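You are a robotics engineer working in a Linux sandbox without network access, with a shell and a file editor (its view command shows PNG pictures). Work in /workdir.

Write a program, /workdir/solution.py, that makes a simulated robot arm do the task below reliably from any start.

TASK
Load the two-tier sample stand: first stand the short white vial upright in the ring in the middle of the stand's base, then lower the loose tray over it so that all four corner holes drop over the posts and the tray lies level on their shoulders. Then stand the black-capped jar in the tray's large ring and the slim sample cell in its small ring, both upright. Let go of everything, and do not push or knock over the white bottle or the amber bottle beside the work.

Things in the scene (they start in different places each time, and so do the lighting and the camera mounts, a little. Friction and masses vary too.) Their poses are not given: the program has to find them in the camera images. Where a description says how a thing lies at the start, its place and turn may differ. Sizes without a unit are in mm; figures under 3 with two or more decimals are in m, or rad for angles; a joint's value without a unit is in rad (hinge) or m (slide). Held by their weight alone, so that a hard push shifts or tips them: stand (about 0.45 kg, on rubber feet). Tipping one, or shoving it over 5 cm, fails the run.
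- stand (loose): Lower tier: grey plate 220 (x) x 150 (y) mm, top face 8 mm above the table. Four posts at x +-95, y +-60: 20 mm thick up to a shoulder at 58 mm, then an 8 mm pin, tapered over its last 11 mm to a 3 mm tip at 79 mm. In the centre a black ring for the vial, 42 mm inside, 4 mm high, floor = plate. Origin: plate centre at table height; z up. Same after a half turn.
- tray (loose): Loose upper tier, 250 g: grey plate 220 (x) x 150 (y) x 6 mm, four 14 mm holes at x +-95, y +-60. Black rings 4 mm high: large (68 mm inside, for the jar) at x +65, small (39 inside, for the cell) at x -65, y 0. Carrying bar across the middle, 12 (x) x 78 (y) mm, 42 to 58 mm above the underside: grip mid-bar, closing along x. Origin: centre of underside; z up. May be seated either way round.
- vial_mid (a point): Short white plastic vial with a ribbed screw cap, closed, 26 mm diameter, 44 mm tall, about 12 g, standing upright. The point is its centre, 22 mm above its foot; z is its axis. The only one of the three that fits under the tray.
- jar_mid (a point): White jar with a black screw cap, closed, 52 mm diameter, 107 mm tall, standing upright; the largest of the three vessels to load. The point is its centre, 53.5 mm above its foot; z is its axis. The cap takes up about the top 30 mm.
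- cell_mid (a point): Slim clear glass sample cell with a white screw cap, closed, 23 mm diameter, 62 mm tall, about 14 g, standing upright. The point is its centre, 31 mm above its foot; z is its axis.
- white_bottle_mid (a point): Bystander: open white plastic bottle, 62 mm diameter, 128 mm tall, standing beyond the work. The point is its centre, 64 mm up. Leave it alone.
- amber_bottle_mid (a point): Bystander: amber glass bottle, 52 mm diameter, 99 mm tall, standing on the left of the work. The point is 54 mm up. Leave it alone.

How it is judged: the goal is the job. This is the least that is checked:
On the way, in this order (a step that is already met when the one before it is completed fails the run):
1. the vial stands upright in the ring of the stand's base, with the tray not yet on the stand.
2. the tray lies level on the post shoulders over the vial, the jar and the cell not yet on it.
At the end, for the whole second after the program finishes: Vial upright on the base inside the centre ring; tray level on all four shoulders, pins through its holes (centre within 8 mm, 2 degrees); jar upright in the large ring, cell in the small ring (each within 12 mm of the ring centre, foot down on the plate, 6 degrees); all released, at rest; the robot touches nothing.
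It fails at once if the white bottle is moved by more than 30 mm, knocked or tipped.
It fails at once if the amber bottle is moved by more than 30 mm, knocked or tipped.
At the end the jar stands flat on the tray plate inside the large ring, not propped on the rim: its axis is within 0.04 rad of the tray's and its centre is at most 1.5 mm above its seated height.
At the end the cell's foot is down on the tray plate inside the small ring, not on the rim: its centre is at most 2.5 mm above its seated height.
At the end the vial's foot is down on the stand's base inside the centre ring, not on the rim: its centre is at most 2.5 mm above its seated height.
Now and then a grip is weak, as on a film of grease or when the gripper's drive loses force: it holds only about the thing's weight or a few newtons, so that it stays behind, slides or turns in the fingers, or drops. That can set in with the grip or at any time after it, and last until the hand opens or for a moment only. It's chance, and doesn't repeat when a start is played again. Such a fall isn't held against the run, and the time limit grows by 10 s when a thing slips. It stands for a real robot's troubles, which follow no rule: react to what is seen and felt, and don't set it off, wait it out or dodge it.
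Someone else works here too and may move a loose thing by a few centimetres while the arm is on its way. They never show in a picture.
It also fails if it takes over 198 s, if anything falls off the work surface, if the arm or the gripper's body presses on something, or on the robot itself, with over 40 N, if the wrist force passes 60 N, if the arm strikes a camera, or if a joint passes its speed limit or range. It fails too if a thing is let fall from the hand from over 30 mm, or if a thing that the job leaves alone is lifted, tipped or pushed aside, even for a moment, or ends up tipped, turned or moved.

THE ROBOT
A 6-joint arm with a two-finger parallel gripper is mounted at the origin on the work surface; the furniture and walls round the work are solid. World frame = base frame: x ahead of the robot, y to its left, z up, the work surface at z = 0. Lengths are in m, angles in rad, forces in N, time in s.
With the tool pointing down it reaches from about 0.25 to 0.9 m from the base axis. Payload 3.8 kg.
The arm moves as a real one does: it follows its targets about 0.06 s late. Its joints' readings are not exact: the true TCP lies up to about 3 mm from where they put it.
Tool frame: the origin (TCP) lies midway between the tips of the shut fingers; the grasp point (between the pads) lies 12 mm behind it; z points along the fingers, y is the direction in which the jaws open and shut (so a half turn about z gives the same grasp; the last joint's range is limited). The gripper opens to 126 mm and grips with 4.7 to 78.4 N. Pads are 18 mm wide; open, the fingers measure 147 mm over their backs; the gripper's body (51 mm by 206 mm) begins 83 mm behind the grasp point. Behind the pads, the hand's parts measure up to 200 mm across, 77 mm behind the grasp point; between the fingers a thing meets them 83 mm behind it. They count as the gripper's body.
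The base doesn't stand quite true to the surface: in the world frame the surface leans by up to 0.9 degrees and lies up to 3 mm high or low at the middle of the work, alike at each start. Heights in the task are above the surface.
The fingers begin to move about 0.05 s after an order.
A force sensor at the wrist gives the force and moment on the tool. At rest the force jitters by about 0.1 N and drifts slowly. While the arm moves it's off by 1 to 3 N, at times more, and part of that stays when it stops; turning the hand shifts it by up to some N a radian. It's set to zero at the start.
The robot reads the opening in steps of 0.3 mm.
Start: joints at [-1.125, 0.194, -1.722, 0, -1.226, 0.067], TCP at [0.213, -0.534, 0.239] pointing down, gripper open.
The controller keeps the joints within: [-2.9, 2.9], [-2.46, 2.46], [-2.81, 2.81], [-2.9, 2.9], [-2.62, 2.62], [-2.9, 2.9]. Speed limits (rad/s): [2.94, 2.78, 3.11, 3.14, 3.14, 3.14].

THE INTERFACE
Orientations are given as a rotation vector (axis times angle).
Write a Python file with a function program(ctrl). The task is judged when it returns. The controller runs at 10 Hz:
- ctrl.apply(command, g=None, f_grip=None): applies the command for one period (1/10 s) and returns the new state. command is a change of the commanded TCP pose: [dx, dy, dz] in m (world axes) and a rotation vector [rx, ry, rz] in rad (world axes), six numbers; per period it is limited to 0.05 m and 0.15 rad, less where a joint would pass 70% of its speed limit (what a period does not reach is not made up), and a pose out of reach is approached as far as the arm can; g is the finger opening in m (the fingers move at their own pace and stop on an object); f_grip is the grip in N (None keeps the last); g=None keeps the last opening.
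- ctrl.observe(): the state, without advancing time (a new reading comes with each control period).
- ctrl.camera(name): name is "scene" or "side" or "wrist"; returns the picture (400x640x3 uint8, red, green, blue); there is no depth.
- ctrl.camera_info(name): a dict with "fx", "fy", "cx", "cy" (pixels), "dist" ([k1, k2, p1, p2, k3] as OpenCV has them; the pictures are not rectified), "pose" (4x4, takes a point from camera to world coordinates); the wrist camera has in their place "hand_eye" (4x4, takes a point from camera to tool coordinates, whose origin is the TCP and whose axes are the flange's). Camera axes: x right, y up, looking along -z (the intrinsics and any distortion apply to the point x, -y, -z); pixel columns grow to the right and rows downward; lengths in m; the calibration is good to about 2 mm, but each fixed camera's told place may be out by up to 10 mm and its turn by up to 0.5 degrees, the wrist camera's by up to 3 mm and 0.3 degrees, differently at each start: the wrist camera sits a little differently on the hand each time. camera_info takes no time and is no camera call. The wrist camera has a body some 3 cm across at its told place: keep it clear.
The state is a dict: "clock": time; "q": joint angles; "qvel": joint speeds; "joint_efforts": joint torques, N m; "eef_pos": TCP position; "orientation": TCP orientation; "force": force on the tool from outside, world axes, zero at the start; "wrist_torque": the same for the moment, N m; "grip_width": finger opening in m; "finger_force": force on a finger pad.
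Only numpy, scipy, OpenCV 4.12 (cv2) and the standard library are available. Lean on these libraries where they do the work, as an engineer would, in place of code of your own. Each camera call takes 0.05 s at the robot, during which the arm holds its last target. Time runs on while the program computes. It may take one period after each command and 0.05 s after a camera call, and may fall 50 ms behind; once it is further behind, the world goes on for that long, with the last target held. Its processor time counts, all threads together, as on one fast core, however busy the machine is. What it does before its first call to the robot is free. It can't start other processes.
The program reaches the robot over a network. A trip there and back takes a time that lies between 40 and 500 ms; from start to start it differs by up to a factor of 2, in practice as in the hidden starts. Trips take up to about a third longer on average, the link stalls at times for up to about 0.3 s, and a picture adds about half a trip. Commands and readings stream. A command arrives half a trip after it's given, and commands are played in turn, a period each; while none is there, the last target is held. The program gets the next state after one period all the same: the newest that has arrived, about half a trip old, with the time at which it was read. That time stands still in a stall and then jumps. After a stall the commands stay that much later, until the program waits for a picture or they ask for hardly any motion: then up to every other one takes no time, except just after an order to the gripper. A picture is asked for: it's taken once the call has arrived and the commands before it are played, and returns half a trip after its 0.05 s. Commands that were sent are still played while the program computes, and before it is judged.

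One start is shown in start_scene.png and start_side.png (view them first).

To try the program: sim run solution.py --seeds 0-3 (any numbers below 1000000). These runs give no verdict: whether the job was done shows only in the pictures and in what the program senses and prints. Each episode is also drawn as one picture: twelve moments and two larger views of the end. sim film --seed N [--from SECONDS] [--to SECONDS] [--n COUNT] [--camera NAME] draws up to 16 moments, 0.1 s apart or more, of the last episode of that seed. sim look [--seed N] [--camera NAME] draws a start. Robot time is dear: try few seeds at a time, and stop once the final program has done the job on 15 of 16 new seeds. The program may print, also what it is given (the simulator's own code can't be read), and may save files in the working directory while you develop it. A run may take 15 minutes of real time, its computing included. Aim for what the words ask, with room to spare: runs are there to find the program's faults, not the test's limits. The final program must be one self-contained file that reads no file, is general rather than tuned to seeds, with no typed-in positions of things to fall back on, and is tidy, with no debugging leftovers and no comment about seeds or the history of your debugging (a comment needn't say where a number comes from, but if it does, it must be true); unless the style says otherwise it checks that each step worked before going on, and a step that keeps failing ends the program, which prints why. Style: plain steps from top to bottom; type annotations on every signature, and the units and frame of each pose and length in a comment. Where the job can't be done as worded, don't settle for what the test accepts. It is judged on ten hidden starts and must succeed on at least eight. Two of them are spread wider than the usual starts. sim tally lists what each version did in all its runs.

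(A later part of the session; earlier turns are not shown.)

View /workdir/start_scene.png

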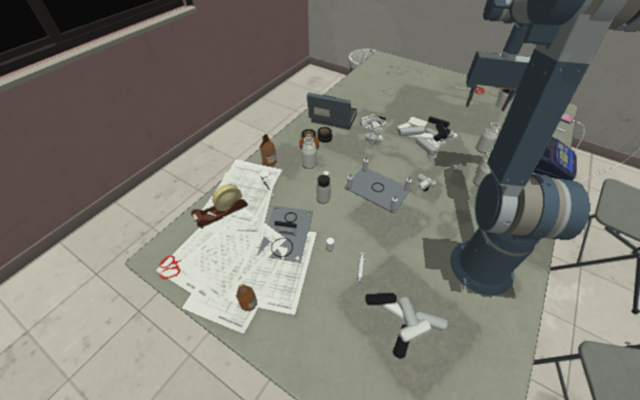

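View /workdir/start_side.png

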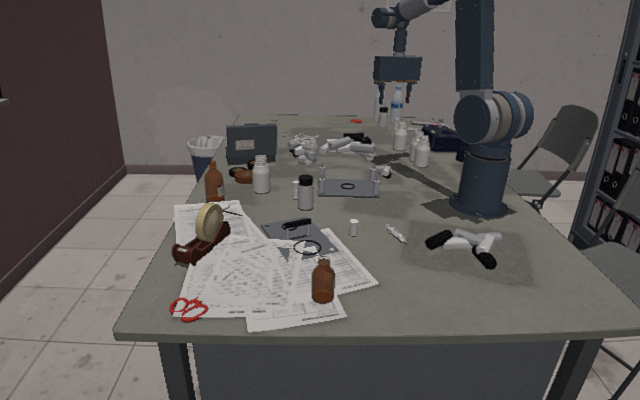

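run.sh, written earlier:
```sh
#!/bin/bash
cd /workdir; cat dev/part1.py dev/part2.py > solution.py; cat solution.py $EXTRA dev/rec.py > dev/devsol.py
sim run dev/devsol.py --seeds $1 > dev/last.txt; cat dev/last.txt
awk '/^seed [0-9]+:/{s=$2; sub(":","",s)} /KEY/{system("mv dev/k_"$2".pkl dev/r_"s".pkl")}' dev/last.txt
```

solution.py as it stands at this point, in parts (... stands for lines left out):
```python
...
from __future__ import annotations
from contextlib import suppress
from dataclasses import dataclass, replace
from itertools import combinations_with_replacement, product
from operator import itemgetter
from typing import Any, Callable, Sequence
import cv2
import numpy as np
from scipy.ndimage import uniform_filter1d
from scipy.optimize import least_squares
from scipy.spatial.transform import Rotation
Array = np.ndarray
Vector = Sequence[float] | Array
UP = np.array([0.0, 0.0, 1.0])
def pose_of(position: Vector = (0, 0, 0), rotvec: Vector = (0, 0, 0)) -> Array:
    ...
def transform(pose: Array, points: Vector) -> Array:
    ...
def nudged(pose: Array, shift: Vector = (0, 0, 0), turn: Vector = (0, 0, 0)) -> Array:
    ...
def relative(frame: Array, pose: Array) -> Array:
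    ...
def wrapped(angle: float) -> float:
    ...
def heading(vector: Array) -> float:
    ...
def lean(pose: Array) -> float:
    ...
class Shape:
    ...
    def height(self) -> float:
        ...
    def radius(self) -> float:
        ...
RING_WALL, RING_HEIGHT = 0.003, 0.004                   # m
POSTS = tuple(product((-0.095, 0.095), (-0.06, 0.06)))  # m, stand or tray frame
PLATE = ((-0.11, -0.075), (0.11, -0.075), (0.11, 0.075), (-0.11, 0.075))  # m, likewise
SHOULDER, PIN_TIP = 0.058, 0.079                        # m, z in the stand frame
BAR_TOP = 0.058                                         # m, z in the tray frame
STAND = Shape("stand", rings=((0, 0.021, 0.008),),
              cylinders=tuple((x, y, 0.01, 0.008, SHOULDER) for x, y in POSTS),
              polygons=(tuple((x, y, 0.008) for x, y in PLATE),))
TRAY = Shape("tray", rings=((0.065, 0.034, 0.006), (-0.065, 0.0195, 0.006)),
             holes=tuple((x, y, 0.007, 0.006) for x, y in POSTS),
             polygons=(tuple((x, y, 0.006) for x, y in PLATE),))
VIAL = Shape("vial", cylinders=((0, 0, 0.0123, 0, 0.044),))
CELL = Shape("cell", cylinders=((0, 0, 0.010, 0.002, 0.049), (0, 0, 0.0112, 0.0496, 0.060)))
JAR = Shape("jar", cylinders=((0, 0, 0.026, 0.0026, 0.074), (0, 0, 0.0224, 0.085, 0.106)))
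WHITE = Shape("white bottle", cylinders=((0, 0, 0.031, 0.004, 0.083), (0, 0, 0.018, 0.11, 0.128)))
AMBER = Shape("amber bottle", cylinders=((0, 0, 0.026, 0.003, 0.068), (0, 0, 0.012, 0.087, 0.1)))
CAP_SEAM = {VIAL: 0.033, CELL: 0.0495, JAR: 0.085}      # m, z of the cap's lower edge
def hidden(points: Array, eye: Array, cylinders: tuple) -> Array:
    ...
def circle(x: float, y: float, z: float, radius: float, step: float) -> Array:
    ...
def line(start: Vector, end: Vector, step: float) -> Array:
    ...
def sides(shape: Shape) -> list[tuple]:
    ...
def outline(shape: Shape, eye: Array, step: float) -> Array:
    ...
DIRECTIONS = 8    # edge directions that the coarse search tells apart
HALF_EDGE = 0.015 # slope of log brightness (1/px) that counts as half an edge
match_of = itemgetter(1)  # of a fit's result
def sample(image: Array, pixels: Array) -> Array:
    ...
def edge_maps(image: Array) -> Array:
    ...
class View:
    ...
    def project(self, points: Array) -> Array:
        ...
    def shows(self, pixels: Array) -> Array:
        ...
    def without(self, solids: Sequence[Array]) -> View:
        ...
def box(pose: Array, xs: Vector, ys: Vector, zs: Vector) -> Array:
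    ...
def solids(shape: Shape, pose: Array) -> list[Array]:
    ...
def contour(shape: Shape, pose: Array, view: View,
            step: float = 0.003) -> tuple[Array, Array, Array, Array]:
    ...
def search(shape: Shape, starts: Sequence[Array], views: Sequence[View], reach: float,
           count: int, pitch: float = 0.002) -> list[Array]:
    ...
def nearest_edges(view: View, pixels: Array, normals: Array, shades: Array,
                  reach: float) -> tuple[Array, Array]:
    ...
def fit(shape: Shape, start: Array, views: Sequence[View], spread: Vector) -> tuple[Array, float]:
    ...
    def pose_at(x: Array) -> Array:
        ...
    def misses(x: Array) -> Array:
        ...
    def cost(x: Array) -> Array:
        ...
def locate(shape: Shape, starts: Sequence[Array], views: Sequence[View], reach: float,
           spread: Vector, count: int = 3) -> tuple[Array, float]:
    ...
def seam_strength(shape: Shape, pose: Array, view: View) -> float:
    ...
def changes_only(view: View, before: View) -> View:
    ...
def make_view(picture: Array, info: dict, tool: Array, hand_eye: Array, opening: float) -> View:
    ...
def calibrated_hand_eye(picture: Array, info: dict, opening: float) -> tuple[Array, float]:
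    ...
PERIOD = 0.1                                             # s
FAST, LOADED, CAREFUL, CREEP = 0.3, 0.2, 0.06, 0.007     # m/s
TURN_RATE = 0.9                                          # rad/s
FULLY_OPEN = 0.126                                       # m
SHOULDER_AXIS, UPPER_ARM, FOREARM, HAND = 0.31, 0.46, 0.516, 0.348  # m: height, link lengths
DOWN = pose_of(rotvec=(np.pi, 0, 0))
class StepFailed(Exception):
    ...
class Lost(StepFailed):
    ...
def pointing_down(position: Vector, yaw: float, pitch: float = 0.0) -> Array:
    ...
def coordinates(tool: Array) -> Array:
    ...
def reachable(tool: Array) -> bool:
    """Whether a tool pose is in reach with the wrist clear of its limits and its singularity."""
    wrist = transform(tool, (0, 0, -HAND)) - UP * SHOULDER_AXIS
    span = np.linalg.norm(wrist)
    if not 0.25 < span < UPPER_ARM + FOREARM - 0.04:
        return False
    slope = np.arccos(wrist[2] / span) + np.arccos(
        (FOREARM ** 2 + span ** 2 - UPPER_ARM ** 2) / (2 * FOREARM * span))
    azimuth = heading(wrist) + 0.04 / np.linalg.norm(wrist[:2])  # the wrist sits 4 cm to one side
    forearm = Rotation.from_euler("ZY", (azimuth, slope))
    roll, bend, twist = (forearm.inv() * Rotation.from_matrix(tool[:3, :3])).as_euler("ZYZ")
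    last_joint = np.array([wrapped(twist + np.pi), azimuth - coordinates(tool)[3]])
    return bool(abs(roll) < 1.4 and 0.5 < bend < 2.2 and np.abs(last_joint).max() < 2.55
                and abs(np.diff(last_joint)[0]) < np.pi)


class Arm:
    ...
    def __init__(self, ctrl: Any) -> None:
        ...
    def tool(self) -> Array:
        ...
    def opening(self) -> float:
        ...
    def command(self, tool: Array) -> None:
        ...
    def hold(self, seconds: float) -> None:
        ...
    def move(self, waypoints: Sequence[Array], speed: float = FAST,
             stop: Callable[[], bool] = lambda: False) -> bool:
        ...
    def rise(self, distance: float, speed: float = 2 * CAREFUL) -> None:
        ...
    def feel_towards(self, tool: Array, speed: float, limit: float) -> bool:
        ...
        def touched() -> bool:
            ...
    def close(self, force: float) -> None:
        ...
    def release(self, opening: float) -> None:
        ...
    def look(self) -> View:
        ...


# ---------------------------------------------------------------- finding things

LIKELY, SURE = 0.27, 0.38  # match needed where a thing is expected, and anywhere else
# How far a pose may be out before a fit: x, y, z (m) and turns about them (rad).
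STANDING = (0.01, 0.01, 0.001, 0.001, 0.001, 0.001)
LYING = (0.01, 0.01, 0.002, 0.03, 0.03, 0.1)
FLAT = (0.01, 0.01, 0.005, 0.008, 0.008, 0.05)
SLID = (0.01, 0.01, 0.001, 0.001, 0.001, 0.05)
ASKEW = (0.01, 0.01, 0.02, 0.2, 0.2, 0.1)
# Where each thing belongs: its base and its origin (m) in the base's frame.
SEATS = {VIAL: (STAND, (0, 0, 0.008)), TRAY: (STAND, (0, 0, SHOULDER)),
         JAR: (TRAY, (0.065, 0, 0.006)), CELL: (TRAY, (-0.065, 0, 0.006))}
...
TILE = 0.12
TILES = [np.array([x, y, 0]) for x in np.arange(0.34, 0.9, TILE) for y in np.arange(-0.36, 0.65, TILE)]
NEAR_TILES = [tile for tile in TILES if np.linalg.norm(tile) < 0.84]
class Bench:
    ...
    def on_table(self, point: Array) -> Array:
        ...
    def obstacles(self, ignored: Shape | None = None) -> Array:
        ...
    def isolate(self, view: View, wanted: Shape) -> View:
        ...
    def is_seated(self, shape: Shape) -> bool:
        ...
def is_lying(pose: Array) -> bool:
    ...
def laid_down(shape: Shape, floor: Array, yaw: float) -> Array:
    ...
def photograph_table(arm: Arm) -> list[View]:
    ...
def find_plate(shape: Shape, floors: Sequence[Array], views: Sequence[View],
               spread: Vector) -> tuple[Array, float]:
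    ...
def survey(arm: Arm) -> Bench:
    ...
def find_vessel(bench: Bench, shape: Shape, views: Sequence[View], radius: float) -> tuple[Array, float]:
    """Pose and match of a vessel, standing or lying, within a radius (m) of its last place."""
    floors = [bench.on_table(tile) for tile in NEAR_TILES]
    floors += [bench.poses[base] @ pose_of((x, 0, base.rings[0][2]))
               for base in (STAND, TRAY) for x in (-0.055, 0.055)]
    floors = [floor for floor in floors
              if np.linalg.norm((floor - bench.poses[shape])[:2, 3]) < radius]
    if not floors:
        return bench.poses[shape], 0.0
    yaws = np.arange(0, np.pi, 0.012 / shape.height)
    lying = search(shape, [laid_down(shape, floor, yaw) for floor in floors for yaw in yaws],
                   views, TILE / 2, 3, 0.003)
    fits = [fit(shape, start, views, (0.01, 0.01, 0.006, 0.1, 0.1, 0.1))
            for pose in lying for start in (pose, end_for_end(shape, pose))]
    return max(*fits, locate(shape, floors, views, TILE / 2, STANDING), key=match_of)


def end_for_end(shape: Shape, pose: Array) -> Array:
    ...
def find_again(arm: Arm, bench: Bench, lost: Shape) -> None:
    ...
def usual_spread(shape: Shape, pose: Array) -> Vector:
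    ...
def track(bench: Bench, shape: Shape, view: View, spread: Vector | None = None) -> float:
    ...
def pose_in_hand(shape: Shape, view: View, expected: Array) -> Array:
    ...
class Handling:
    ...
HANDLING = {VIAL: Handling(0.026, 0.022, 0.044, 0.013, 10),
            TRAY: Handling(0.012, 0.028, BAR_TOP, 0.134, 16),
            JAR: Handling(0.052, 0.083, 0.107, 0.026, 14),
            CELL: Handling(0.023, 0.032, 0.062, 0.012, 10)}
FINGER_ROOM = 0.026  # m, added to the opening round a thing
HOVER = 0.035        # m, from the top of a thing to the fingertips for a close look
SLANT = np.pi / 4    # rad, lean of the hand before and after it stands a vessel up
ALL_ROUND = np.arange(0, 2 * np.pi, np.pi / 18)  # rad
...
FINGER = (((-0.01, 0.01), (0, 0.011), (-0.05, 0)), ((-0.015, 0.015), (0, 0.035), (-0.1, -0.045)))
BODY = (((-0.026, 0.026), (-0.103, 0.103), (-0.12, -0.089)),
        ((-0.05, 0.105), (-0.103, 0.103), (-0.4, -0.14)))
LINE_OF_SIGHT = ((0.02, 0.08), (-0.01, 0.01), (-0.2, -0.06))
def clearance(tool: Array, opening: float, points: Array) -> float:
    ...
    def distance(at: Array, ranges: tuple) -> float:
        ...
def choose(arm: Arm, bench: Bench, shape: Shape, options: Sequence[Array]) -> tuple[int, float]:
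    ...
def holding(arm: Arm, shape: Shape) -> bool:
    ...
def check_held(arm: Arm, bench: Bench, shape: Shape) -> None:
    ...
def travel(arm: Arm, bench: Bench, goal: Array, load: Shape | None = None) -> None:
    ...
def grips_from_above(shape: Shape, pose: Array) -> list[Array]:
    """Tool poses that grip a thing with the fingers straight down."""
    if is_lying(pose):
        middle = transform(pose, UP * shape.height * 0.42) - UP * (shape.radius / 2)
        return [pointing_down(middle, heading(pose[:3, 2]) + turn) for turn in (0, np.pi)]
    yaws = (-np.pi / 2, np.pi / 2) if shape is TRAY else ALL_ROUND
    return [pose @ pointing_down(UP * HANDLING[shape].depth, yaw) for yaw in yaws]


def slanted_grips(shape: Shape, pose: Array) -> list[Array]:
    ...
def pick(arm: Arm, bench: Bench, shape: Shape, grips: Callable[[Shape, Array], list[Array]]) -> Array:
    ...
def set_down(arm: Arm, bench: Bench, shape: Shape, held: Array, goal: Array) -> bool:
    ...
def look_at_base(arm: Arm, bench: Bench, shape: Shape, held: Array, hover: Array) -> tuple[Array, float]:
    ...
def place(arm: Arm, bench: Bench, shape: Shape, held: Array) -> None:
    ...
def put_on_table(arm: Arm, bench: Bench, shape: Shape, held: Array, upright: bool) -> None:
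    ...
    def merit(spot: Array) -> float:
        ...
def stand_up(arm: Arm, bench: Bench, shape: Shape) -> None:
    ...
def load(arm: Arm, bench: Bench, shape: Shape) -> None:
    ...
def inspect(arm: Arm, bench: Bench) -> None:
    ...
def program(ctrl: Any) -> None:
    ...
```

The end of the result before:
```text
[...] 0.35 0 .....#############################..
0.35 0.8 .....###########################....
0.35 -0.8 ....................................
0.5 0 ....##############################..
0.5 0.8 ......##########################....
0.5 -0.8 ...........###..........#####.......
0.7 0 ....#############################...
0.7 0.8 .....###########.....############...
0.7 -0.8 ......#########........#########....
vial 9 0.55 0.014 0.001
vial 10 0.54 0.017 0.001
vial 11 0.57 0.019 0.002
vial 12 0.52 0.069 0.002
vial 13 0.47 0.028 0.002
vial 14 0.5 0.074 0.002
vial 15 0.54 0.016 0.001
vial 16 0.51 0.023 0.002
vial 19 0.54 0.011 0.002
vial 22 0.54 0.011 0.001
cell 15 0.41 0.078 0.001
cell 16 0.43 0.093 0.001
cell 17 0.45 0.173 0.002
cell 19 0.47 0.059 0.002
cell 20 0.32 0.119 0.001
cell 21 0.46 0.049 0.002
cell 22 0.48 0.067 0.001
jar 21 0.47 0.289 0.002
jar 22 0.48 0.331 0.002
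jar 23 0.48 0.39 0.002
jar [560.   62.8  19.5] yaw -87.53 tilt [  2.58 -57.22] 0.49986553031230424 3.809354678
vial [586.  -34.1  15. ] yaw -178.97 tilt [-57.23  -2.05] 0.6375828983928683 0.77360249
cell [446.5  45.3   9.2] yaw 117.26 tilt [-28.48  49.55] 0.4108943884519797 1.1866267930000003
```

```bash
cd /workdir/dev; python3 - <<'E'
s=open('part2.py').read()
s=s.replace("LYING = (0.01, 0.01, 0.002, 0.03, 0.03, 0.1)","LYING = (0.01, 0.01, 0.0007, 0.01, 0.01, 0.1)\nFALLEN = (0.01, 0.01, 0.006, 0.1, 0.1, 0.1)")
s=s.replace("""    fits = [fit(shape, start, views, (0.01, 0.01, 0.006, 0.1, 0.1, 0.1))
            for pose in lying for start in (pose, end_for_end(shape, pose))]
    return max(*fits, locate(shape, floors, views, TILE / 2, STANDING), key=match_of)
""","""    fits = [fit(shape, start, views, FALLEN) for pose in lying for start in (pose, end_for_end(shape, pose))]
    pose, match = max(*fits, locate(shape, floors, views, TILE / 2, STANDING), key=match_of)
    return (rested(bench, shape, pose) if is_lying(pose) else pose), match


def rested(bench: Bench, shape: Shape, pose: Array) -> Array:
    \"\"\"A lying vessel's pose, with its height corrected by what it lies on.\"\"\"
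    middle = transform(pose, UP * shape.height / 2)
    for base in (TRAY, STAND):
        x, y, z = transform(np.linalg.inv(bench.poses[base]), middle)
        above = z - base.rings[0][2]
        if abs(x) < 0.12 and abs(y) < 0.085 and above > 0:  # on a plate, perhaps across a ring
            return nudged(pose, UP * max(shape.radius - above, 0))
    flat = laid_down(shape, bench.on_table(middle), heading(pose[:3, 2]))
    return flat if middle[2] - flat[2, 3] < 0.007 else pose
""")
s=s.replace("0.5 < bend < 2.2 and np.abs(last_joint).max() < 2.55","0.45 < bend < 2.2 and np.abs(last_joint).max() < 2.65")
s=s.replace("UP * (shape.radius / 2)\n","UP * 0.4 * shape.radius\n")
open('part2.py','w').write(s)
E
./run.sh 2,4,5,6
```

```text
seed 2: ran (96.43 s, 4.33 s of it while the program computed)
  peaks (forces smoothed over 0.04 s; joint_speed as a share of its limit): {'wrist_N': 12.66, 'joint_speed': 0.33}; upsets: ['vial was moved 19 mm at 14.1 s']
  printed:
    KEY 190831
       . locate stand [ 0.587 -0.171 -0.003] [0.01, 0.59, 0.26]
       . locate tray [0.523 0.414 0.002] [0.26, 0.59, 0.39]
       . locate jar [0.431 0.177 0.   ] [0.53, 0.29, 0.28]
       . locate white bottle [ 0.788 -0.048 -0.002] [0.55, 0.31, 0.26]
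       . locate amber bottle [ 0.775 -0.293 -0.004] [0.31, 0.32, 0.25]
       . locate vial [ 0.571  0.095 -0.   ] [0.53, 0.36, 0.35]
       . locate cell [ 0.649  0.076 -0.   ] [0.53, 0.26, 0.26]
       . 15.2 #6 track vial [16.8 -7.  -0. ] [0.06, 0.43, 0.13, 0.17] 
       . 16.6 #7 track vial [ 1.1 -0.8 -0. ] [0.47, 0.47, 0.16, 0.14] 
       . 20.9 #8 hand vial [-0.3 -0.1 -0.7] [-0.  0.  0.] [0.37, 0.36, 0.18, 0.18]
       . 24.2 #9 hand vial [-0.2 -0.1 -0.2] [-0.  -0.1 -0. ] [0.42, 0.42, 0.2, 0.16]
       . 24.5 #9 track stand [1.9 2.1 1. ] [0.47, 0.56, 0.17, 0.19] 
       . 25.5 #10 hand vial [-0.   0.1 -0.1] [-0.  -0.1 -0. ] [0.4, 0.4, 0.12, 0.19]
       . 28.5 feel False 0.007 [0.  0.1 0.5]
       . 31.0 #11 track stand [-0.1 -0.5  0.3] [0.58] 
       . 31.1 #11 track vial [-0.2 -0.7 -0. ] [0.49, 0.49, 0.2, 0.18] SEAT [-0.   0.2 -0.3] 0.1
    31 s: the vial is in its seat
       . 34.3 #12 track tray [0.5 1.6 2.3] [0.65] 
       . 38.5 #13 hand tray [ 0.9  0.5 -0.7] [ 0.  -0.1  0.2] [0.72]
       . 43.4 #14 hand tray [ 0.2  0.  -0.2] [-0.1  0.1  0. ] [0.66]
       . 43.5 #14 track stand [-0.8  2.7  0.1] [0.5] 
       . 44.9 #15 hand tray [-0.1 -0.   0.1] [ 0.1 -0.1  0.1] [0.64]
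       . 47.6 feel True 0.007 [-0.1 -0.1  4.5]
       . 50.2 #16 track tray [-0.1 -0.8  0.4] [0.68] SEAT [-0.1  0.8  0.4] 0.0
    50 s: the tray is in its seat
       . 52.5 #17 track jar [0.8 0.9 0. ] [0.6] 
       . 56.5 #18 hand jar [ 0.5  0.2 -0.9] [-0. -0. -0.] [0.57]
       . 60.0 #19 hand jar [ 0.   0.  -0.2] [-0.  -0.1 -0. ] [0.55]
       . 60.0 #19 track tray [ 0.1 -0.7  0.3] [0.66] SEAT [-0.4  1.4  0.7] 0.1
       . 61.5 #20 hand jar [-0.   0.  -0.1] [-0.  -0.1 -0. ] [0.54]
       . 64.2 feel True 0.007 [0.  0.3 3.1]
       . 66.9 #21 track tray [-0.1  0.1 -0.2] [0.65] SEAT [-0.3  1.4  0.6] 0.1
       . 66.9 #21 track jar [ 0.2  0.6 -0.2] [0.52] SEAT [-0.2 -0.7  0. ] 0.1
    67 s: the jar is in its seat
       . 69.2 #22 track cell [ 1.4  3.1 -0.1] [0.47, 0.46, 0.12, 0.15] 
       . 73.6 #23 hand cell [-2.   0.3  8.8] [-0.   0.1 -0. ] [0.1, 0.36, 0.23, 0.24]
    76 s: the grip on the cell did not hold
       . 77.4 #24 track cell [ 2.   2.  -0.1] [0.42, 0.42, 0.21, 0.13] 
       . 81.7 #25 hand cell [-0.2 -0.1 -0.4] [0. 0. 0.] [0.41, 0.2, 0.22, 0.15]
       . 85.2 #26 hand cell [-0.1  0.  -0. ] [ 0.  -0.1  0. ] [0.42, 0.42, 0.15, 0.15]
       . 85.2 #26 track tray [ 0.5 -0.  -0.3] [0.65] SEAT [-0.8  1.3  0.2] 0.2
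       . 86.7 #27 hand cell [-0.2  0.1 -0.1] [ 0.  -0.1  0. ] [0.44, 0.42, 0.15, 0.17]
       . 89.7 feel True 0.007 [0.2 0.3 2.5]
       . 92.5 #28 track tray [-0.  -0.1  0.1] [0.64] SEAT [-0.8  1.3  0.4] 0.2
       . 92.5 #28 track cell [ 1.4 -0.  -0.1] [0.45, 0.45, 0.24, 0.2] SEAT [-1.4 -0.3 -0.2] 0.0
    92 s: the cell is in its seat
       . 94.9 #29 track tray [-0.7  0.3 -0.5] [0.68] SEAT [-0.   1.2 -0.1] 0.2
       . 95.0 #29 track jar [-0.1  0.6 -0.2] [0.61] SEAT [-0.3 -1.   0.6] 0.1
       . 95.0 #29 track cell [-1.   0.6 -0. ] [0.51] SEAT [-1.  -0.6  0.3] 0.0
    Done: the stand is loaded.
seed 4: ran (86.66 s, 4.06 s of it while the program computed)
  peaks (forces smoothed over 0.04 s; joint_speed as a share of its limit): {'wrist_N': 20.89, 'joint_speed': 0.28}
  printed:
    KEY 207733
       . locate stand [ 0.529 -0.1   -0.001] [0.17, 0.64, 0.38]
       . locate tray [0.581 0.364 0.003] [0.38, 0.72, 0.38]
       . locate jar [0.628 0.17  0.001] [0.7, 0.38, 0.25]
       . locate white bottle [ 0.815 -0.085 -0.001] [0.43, 0.39, 0.3]
       . locate amber bottle [ 0.776 -0.292 -0.002] [0.24, 0.31, 0.29]
       . locate vial [0.613 0.101 0.001] [0.55, 0.37, 0.27]
       . locate cell [0.437 0.068 0.001] [0.53, 0.26, 0.24]
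       . 15.9 #6 track vial [-0.8  0.9  0. ] [0.33, 0.34, 0.17, 0.0] 
       . 20.1 #7 hand vial [ 0.1 -0.2  0.2] [-0.  -0.1 -0. ] [0.32, 0.24, 0.22, 0.12]
       . 23.4 #8 hand vial [-0.1 -0.  -0.3] [-0.  -0.1 -0. ] [0.43, 0.39, 0.24, 0.15]
       . 23.4 #8 track stand [-0.3  1.5 -0.3] [0.59] 
       . 24.4 #9 hand vial [-0.1 -0.  -0.1] [-0.  -0.2 -0. ] [0.43, 0.43, 0.24, 0.21]
       . 26.9 feel True 0.007 [ 0.4 -0.1  4.1]
       . 29.4 #10 track stand [ 0.  -0.1  0. ] [0.62] 
       . 29.4 #10 track vial [ 0.3 -0.2  0. ] [0.52] SEAT [-0.3  0.1  0. ] 0.1
    29 s: the vial is in its seat
       . 32.2 #11 track tray [-0.8  1.1  0.6] [0.69] 
       . 36.4 #12 hand tray [ 0.3 -0.4 -0.6] [ 0.1 -0.5 -0.1] [0.72]
       . 40.4 #13 hand tray [-0.2 -0.1  0. ] [-0.1  0.3 -0. ] [0.67]
       . 40.4 #13 track stand [-0.2 -0.7  0.1] [0.63] 
       . 41.9 #14 hand tray [ 0.1  0.  -0.1] [-0. -0. -0.] [0.68]
       . 44.7 feel True 0.007 [0.1 0.2 4.2]
       . 47.3 #15 track tray [-0.   0.5  0.3] [0.75] SEAT [ 0.2 -0.5  0.3] 0.1
    47 s: the tray is in its seat
       . 49.2 #16 track jar [-0.9  1.  -0.1] [0.54] 
       . 53.4 #17 hand jar [-0.1 -0.1 -0.3] [ 0. -0.  0.] [0.48, 0.34, 0.36, 0.23]
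       . 56.6 #18 hand jar [-0.3 -0.  -0.2] [ 0.  -0.2  0. ] [0.55]
       . 56.6 #18 track tray [ 0.1 -0.3 -0. ] [0.76] SEAT [-0.  -0.2  0.3] 0.2
       . 58.2 #19 hand jar [-0.4 -0.   0. ] [ 0.  -0.2  0. ] [0.58]
       . 60.9 feel True 0.007 [0.  0.1 3.1]
       . 63.5 #20 track tray [-0.1  0.1 -0.1] [0.76] SEAT [ 0.1 -0.2  0.2] 0.3
       . 63.5 #20 track jar [ 0.1 -1.  -0.2] [0.55] SEAT [-0.5  1.  -0. ] 0.1
    63 s: the jar is in its seat
       . 67.8 #21 track cell [-0.7  3.3 -0.1] [0.45, 0.44, 0.19, 0.13] 
       . 72.1 #22 hand cell [-0.1 -0.1 -0.1] [-0.  -0.1 -0. ] [0.34, 0.42, 0.23, 0.18]
       . 75.9 #23 hand cell [ 0.  -0.2  0.2] [-0.  -0.1 -0. ] [0.36, 0.37, 0.24, 0.18]
       . 75.9 #23 track tray [ 0.7  1.8 -0.5] [0.65] SEAT [-0.2 -2.1 -0.2] 0.2
       . 77.4 #24 hand cell [-0.   0.1 -0. ] [-0.  -0.1 -0. ] [0.37, 0.37, 0.23, 0.16]
       . 80.1 feel True 0.007 [0.2 0.2 4.7]
       . 82.7 #25 track tray [ 0.1 -0.1  0.2] [0.64] SEAT [-0.4 -2.1 -0.1] 0.2
       . 82.8 #25 track cell [ 0.2 -0.3 -0.1] [0.49, 0.49, 0.28, 0.2] SEAT [-0.1  0.4 -0.2] 0.0
    83 s: the cell is in its seat
       . 85.2 #26 track tray [-1.   0.4  0. ] [0.69] SEAT [ 0.7 -2.2 -0.1] 0.2
       . 85.2 #26 track jar [-0.   2.  -0.2] [0.56] SEAT [-0.6  1.1  0. ] 0.1
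       . 85.3 #26 track cell [-0.8 -0.6 -0. ] [0.46, 0.46, 0.22, 0.2] SEAT [-0.5  1.1 -0.2] 0.1
    Done: the stand is loaded.
seed 5: ran (92.56 s, 4.13 s of it while the program computed)
  peaks (forces smoothed over 0.04 s; joint_speed as a share of its limit): {'wrist_N': 19.84, 'joint_speed': 0.31}
  printed:
    KEY 205592
       . locate stand [0.497 0.301 0.003] [0.16, 0.61, 0.35]
       . locate tray [ 0.431 -0.034 -0.003] [0.35, 0.68, 0.68]
       . locate jar [ 0.428  0.138 -0.   ] [0.68, 0.37, 0.34]
       . locate white bottle [ 0.787 -0.084 -0.003] [0.61, 0.28, 0.31]
       . locate amber bottle [0.606 0.564 0.007] [0.51, 0.26, 0.29]
       . locate vial [ 0.62   0.045 -0.002] [0.6, 0.31, 0.3]
       . locate cell [ 0.512  0.161 -0.   ] [0.49, 0.26, 0.27]
       . 16.3 #6 track vial [-0.9  2.8  0. ] [0.55] 
       . 20.5 #7 hand vial [ 0.1  0.1 -0. ] [ 0.  -0.1 -0. ] [0.28, 0.23, 0.21, 0.16]
       . 23.9 #8 hand vial [ 0.1  0.  -0.1] [-0. -0. -0.] [0.39, 0.39, 0.2, 0.19]
       . 23.9 #8 track stand [-0.4  1.1 -0.2] [0.59] 
       . 24.9 #9 hand vial [ 0.  -0.1 -0.1] [-0.  -0.1 -0. ] [0.37, 0.37, 0.24, 0.17]
       . 27.5 feel True 0.007 [-0.   0.   3.4]
       . 30.1 #10 track stand [ 0.4 -0.5  0.2] [0.61] 
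       . 30.2 #10 track vial [ 0.3 -0.9  0. ] [0.52] SEAT [ 0.1  0.5 -0.2] 0.2
    30 s: the vial is in its seat
       . 32.6 #11 track tray [ 0.8 -0.2  2. ] [0.69] 
       . 37.0 #12 hand tray [ 0.1  0.  12.6] [-0.4 -0.1 -0. ] [0.24, 0.67, 0.51, 0.64]
    40 s: the grip on the tray did not hold
       . 40.8 #13 track tray [-0.   0.1 -0.2] [0.69] 
       . 45.1 #14 hand tray [ 0.  -0.1 -0.2] [ 0.  -0.3  0.1] [0.67]
       . 48.6 #15 hand tray [-0.2  0.1  0.3] [-0.1 -0.1 -0.1] [0.7]
       . 48.6 #15 track stand [-0.1  0.1  0.2] [0.54] 
       . 50.1 #16 hand tray [-0.2 -0.1  0.1] [-0.1  0.3 -0.1] [0.68]
       . 52.9 feel True 0.007 [ 0.3 -0.2  5.1]
       . 55.6 #17 track tray [ 0.1 -0.1  1.1] [0.75] SEAT [-0.1  0.1  1.1] 0.1
    56 s: the tray is in its seat
       . 57.4 #18 track jar [-0.1  0.  -0.1] [0.72] 
       . 61.5 #19 hand jar [-0.2 -0.  -0.7] [0. 0. 0.] [0.62]
       . 64.3 #20 hand jar [-0.2  0.  -0. ] [ 0.  -0.2  0. ] [0.63]
       . 64.3 #20 track tray [-0.  -0.7  0.1] [0.74] SEAT [-0.2  0.7  1.2] 0.0
       . 65.7 #21 hand jar [-0.2  0.   0.2] [ 0. -0.  0.] [0.63]
       . 68.5 feel True 0.007 [ 0.2 -0.1  3. ]
       . 71.2 #22 track tray [-0.1 -0.1 -0.3] [0.75] SEAT [-0.2  0.8  1. ] 0.1
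       . 71.3 #22 track jar [ 0.5 -1.5 -0.2] [0.65] SEAT [-0.7  1.4  0.1] 0.1
    71 s: the jar is in its seat
       . 73.3 #23 track cell [-0.4  0.5  0. ] [0.46, 0.45, 0.23, 0.13] 
       . 77.7 #24 hand cell [-0.5 -0.1 -0.7] [0.  0.1 0. ] [0.4, 0.33, 0.26, 0.23]
       . 81.1 #25 hand cell [-0.2 -0.1 -0.3] [-0.  -0.2 -0. ] [0.44, 0.39, 0.26, 0.16]
       . 81.1 #25 track tray [1.3 1.4 0.2] [0.7] SEAT [-1.2 -0.7  1.1] 0.1
       . 82.7 #26 hand cell [-0.1  0.1  0.1] [ 0.  -0.1  0. ] [0.46, 0.46, 0.16, 0.13]
       . 85.8 feel True 0.007 [0.  0.1 2.9]
       . 88.5 #27 track tray [-0.2 -0.  -0.3] [0.65] SEAT [-1.1 -0.6  0.8] 0.1
       . 88.6 #27 track cell [ 0.2 -0.7 -0. ] [0.49, 0.49, 0.19, 0.24] SEAT [-0.4  0.6  0.3] 0.0
    88 s: the cell is in its seat
       . 91.1 #28 track tray [-2.  -0.  -0.4] [0.75] SEAT [ 0.9 -0.3  0.4] 0.1
       . 91.1 #28 track jar [-0.6  1.1 -0.2] [0.65] SEAT [-1.   1.6  0.5] 0.1
       . 91.1 #28 track cell [-1.8 -0.7  0. ] [0.57] SEAT [-0.7  1.1  0.9] 0.1
    Done: the stand is loaded.
seed 6: ran (97.29 s, 4.03 s of it while the program computed)
  peaks (forces smoothed over 0.04 s; joint_speed as a share of its limit): {'wrist_N': 18.38, 'joint_speed': 0.28}
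  printed:
    KEY 215432
       . locate stand [ 0.61  -0.265 -0.001] [0.08, 0.65, 0.65]
       . locate tray [0.499 0.38  0.004] [0.65, 0.68, 0.36]
       . locate jar [ 0.526 -0.053  0.001] [0.72, 0.34, 0.31]
       . locate white bottle [ 0.764 -0.105 -0.   ] [0.61, 0.36, 0.33]
       . locate amber bottle [ 0.775 -0.29  -0.001] [0.22, 0.24, 0.29]
       . locate vial [0.672 0.064 0.002] [0.66, 0.35, 0.27]
       . locate cell [0.558 0.145 0.002] [0.52, 0.26, 0.27]
       . 15.9 #6 track vial [-0.8  1.6 -0. ] [0.38, 0.38, 0.12, 0.04] 
       . 20.4 #7 hand vial [-2.   0.1 17.7] [0. 0. 0.] [0.05, 0.29, 0.34, 0.13]
    23 s: the grip on the vial did not hold
       . 24.2 #8 track vial [ 0.3 -0.8  0. ] [0.42, 0.42, 0.13, 0.0] 
       . 28.4 #9 hand vial [-1.8 -0.   3.5] [-0.  -0.1 -0. ] [0.23, 0.31, 0.15, 0.16]
       . 32.3 #10 hand vial [-0.1  0.2 -0.1] [ 0.  -0.1  0. ] [0.32, 0.29, 0.18, 0.12]
       . 32.3 #10 track stand [ 0.9  0.8 -1.5] [0.51] 
       . 33.3 #11 hand vial [-0.1 -0.  -0. ] [ 0.  -0.1  0. ] [0.33, 0.31, 0.16, 0.09]
       . 36.2 feel True 0.007 [-0.1 -0.1  1.3]
       . 38.8 #12 track stand [-0.1 -0.2  0.6] [0.55] 
       . 38.9 #12 track vial [ 0.4 -1.5  0.1] [0.42, 0.42, 0.19, 0.18] SEAT [-0.6  1.3 -0.6] 0.2
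    39 s: the vial is in its seat
       . 42.4 #13 track tray [-2.   0.1  0.3] [0.66] 
       . 46.8 #14 hand tray [-0.7  0.1 -0.6] [ 0.3 -0.5  0.1] [0.7]
       . 51.8 #15 hand tray [-0.  -0.  -0.1] [ 0.1 -0.2  0.1] [0.69]
       . 51.9 #15 track stand [-0.3 -0.1  0.1] [0.52] 
       . 53.3 #16 hand tray [ 0.  0. -0.] [-0. -0. -0.] [0.67]
       . 56.3 feel True 0.007 [ 0.2 -0.1  4. ]
       . 59.0 #17 track tray [0.4 0.2 0. ] [0.71] SEAT [-0.4 -0.3  0. ] 0.1
    59 s: the tray is in its seat
       . 60.8 #18 track jar [-0.4 -0.2 -0.3] [0.59] 
       . 64.8 #19 hand jar [-0.2 -0.2  0.9] [0.  0.1 0. ] [0.55]
       . 67.9 #20 hand jar [-0.2  0.   0.3] [ 0.  -0.1 -0. ] [0.54]
       . 67.9 #20 track tray [ 0.8 -0.1 -0. ] [0.73] SEAT [-1.2 -0.2  0. ] 0.2
       . 69.4 #21 hand jar [-0.2 -0.1  0.1] [ 0.  -0.1  0. ] [0.54]
       . 72.2 feel True 0.007 [0.3 0.3 3.2]
       . 74.9 #22 track tray [-0.5  0.3  0.1] [0.71] SEAT [-0.6 -0.4  0.1] 0.2
       . 74.9 #22 track jar [ 0.8  0.2 -0.4] [0.61] SEAT [ 1.3 -0.  -0.4] 0.1
    75 s: the jar is in its seat
       . 77.7 #23 track cell [-0.3  1.  -0. ] [0.36, 0.36, 0.25, 0.19] 
       . 82.1 #24 hand cell [-0.2  0.1 -0.3] [ 0. -0. -0.] [0.34, 0.4, 0.26, 0.11]
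       . 86.0 #25 hand cell [-0.   0.2  0.1] [ 0.  -0.1 -0. ] [0.34, 0.34, 0.27, 0.19]
       . 86.0 #25 track tray [ 0.5  0.1 -0.4] [0.64] SEAT [-1.2 -0.5 -0.4] 0.3
       . 87.5 #26 hand cell [-0.   0.1  0.1] [-0. -0. -0.] [0.37, 0.43, 0.27, 0.32]
       . 90.4 feel True 0.007 [0.1 0.1 4.1]
       . 93.2 #27 track tray [-0.   0.1  0.2] [0.63] SEAT [-1.2 -0.6 -0.2] 0.3
       . 93.3 #27 track cell [0.3 0.5 0. ] [0.44, 0.44, 0.26, 0.22] SEAT [ 0.3  0.5 -0.2] 0.0
    93 s: the cell is in its seat
       . 95.8 #28 track tray [-1.  -0.4 -0.4] [0.7] SEAT [-0.2 -0.1 -0.6] 0.3
       . 95.8 #28 track jar [-0.2 -0.3 -0.3] [0.64] SEAT [ 1.6 -0.1  0. ] 0.1
       . 95.9 #28 track cell [-1.   0.2 -0. ] [0.45, 0.44, 0.24, 0.22] SEAT [0.3 1.1 0.3] 0.1
    Done: the stand is loaded.
seed 2 drawn, picture: /workdir/pics/film_26_2.png
seed 4 drawn, picture: /workdir/pics/film_26_4.png
seed 5 drawn, picture: /workdir/pics/film_26_5.png
seed 6 drawn, picture: /workdir/pics/film_26_6.png
4 run
```

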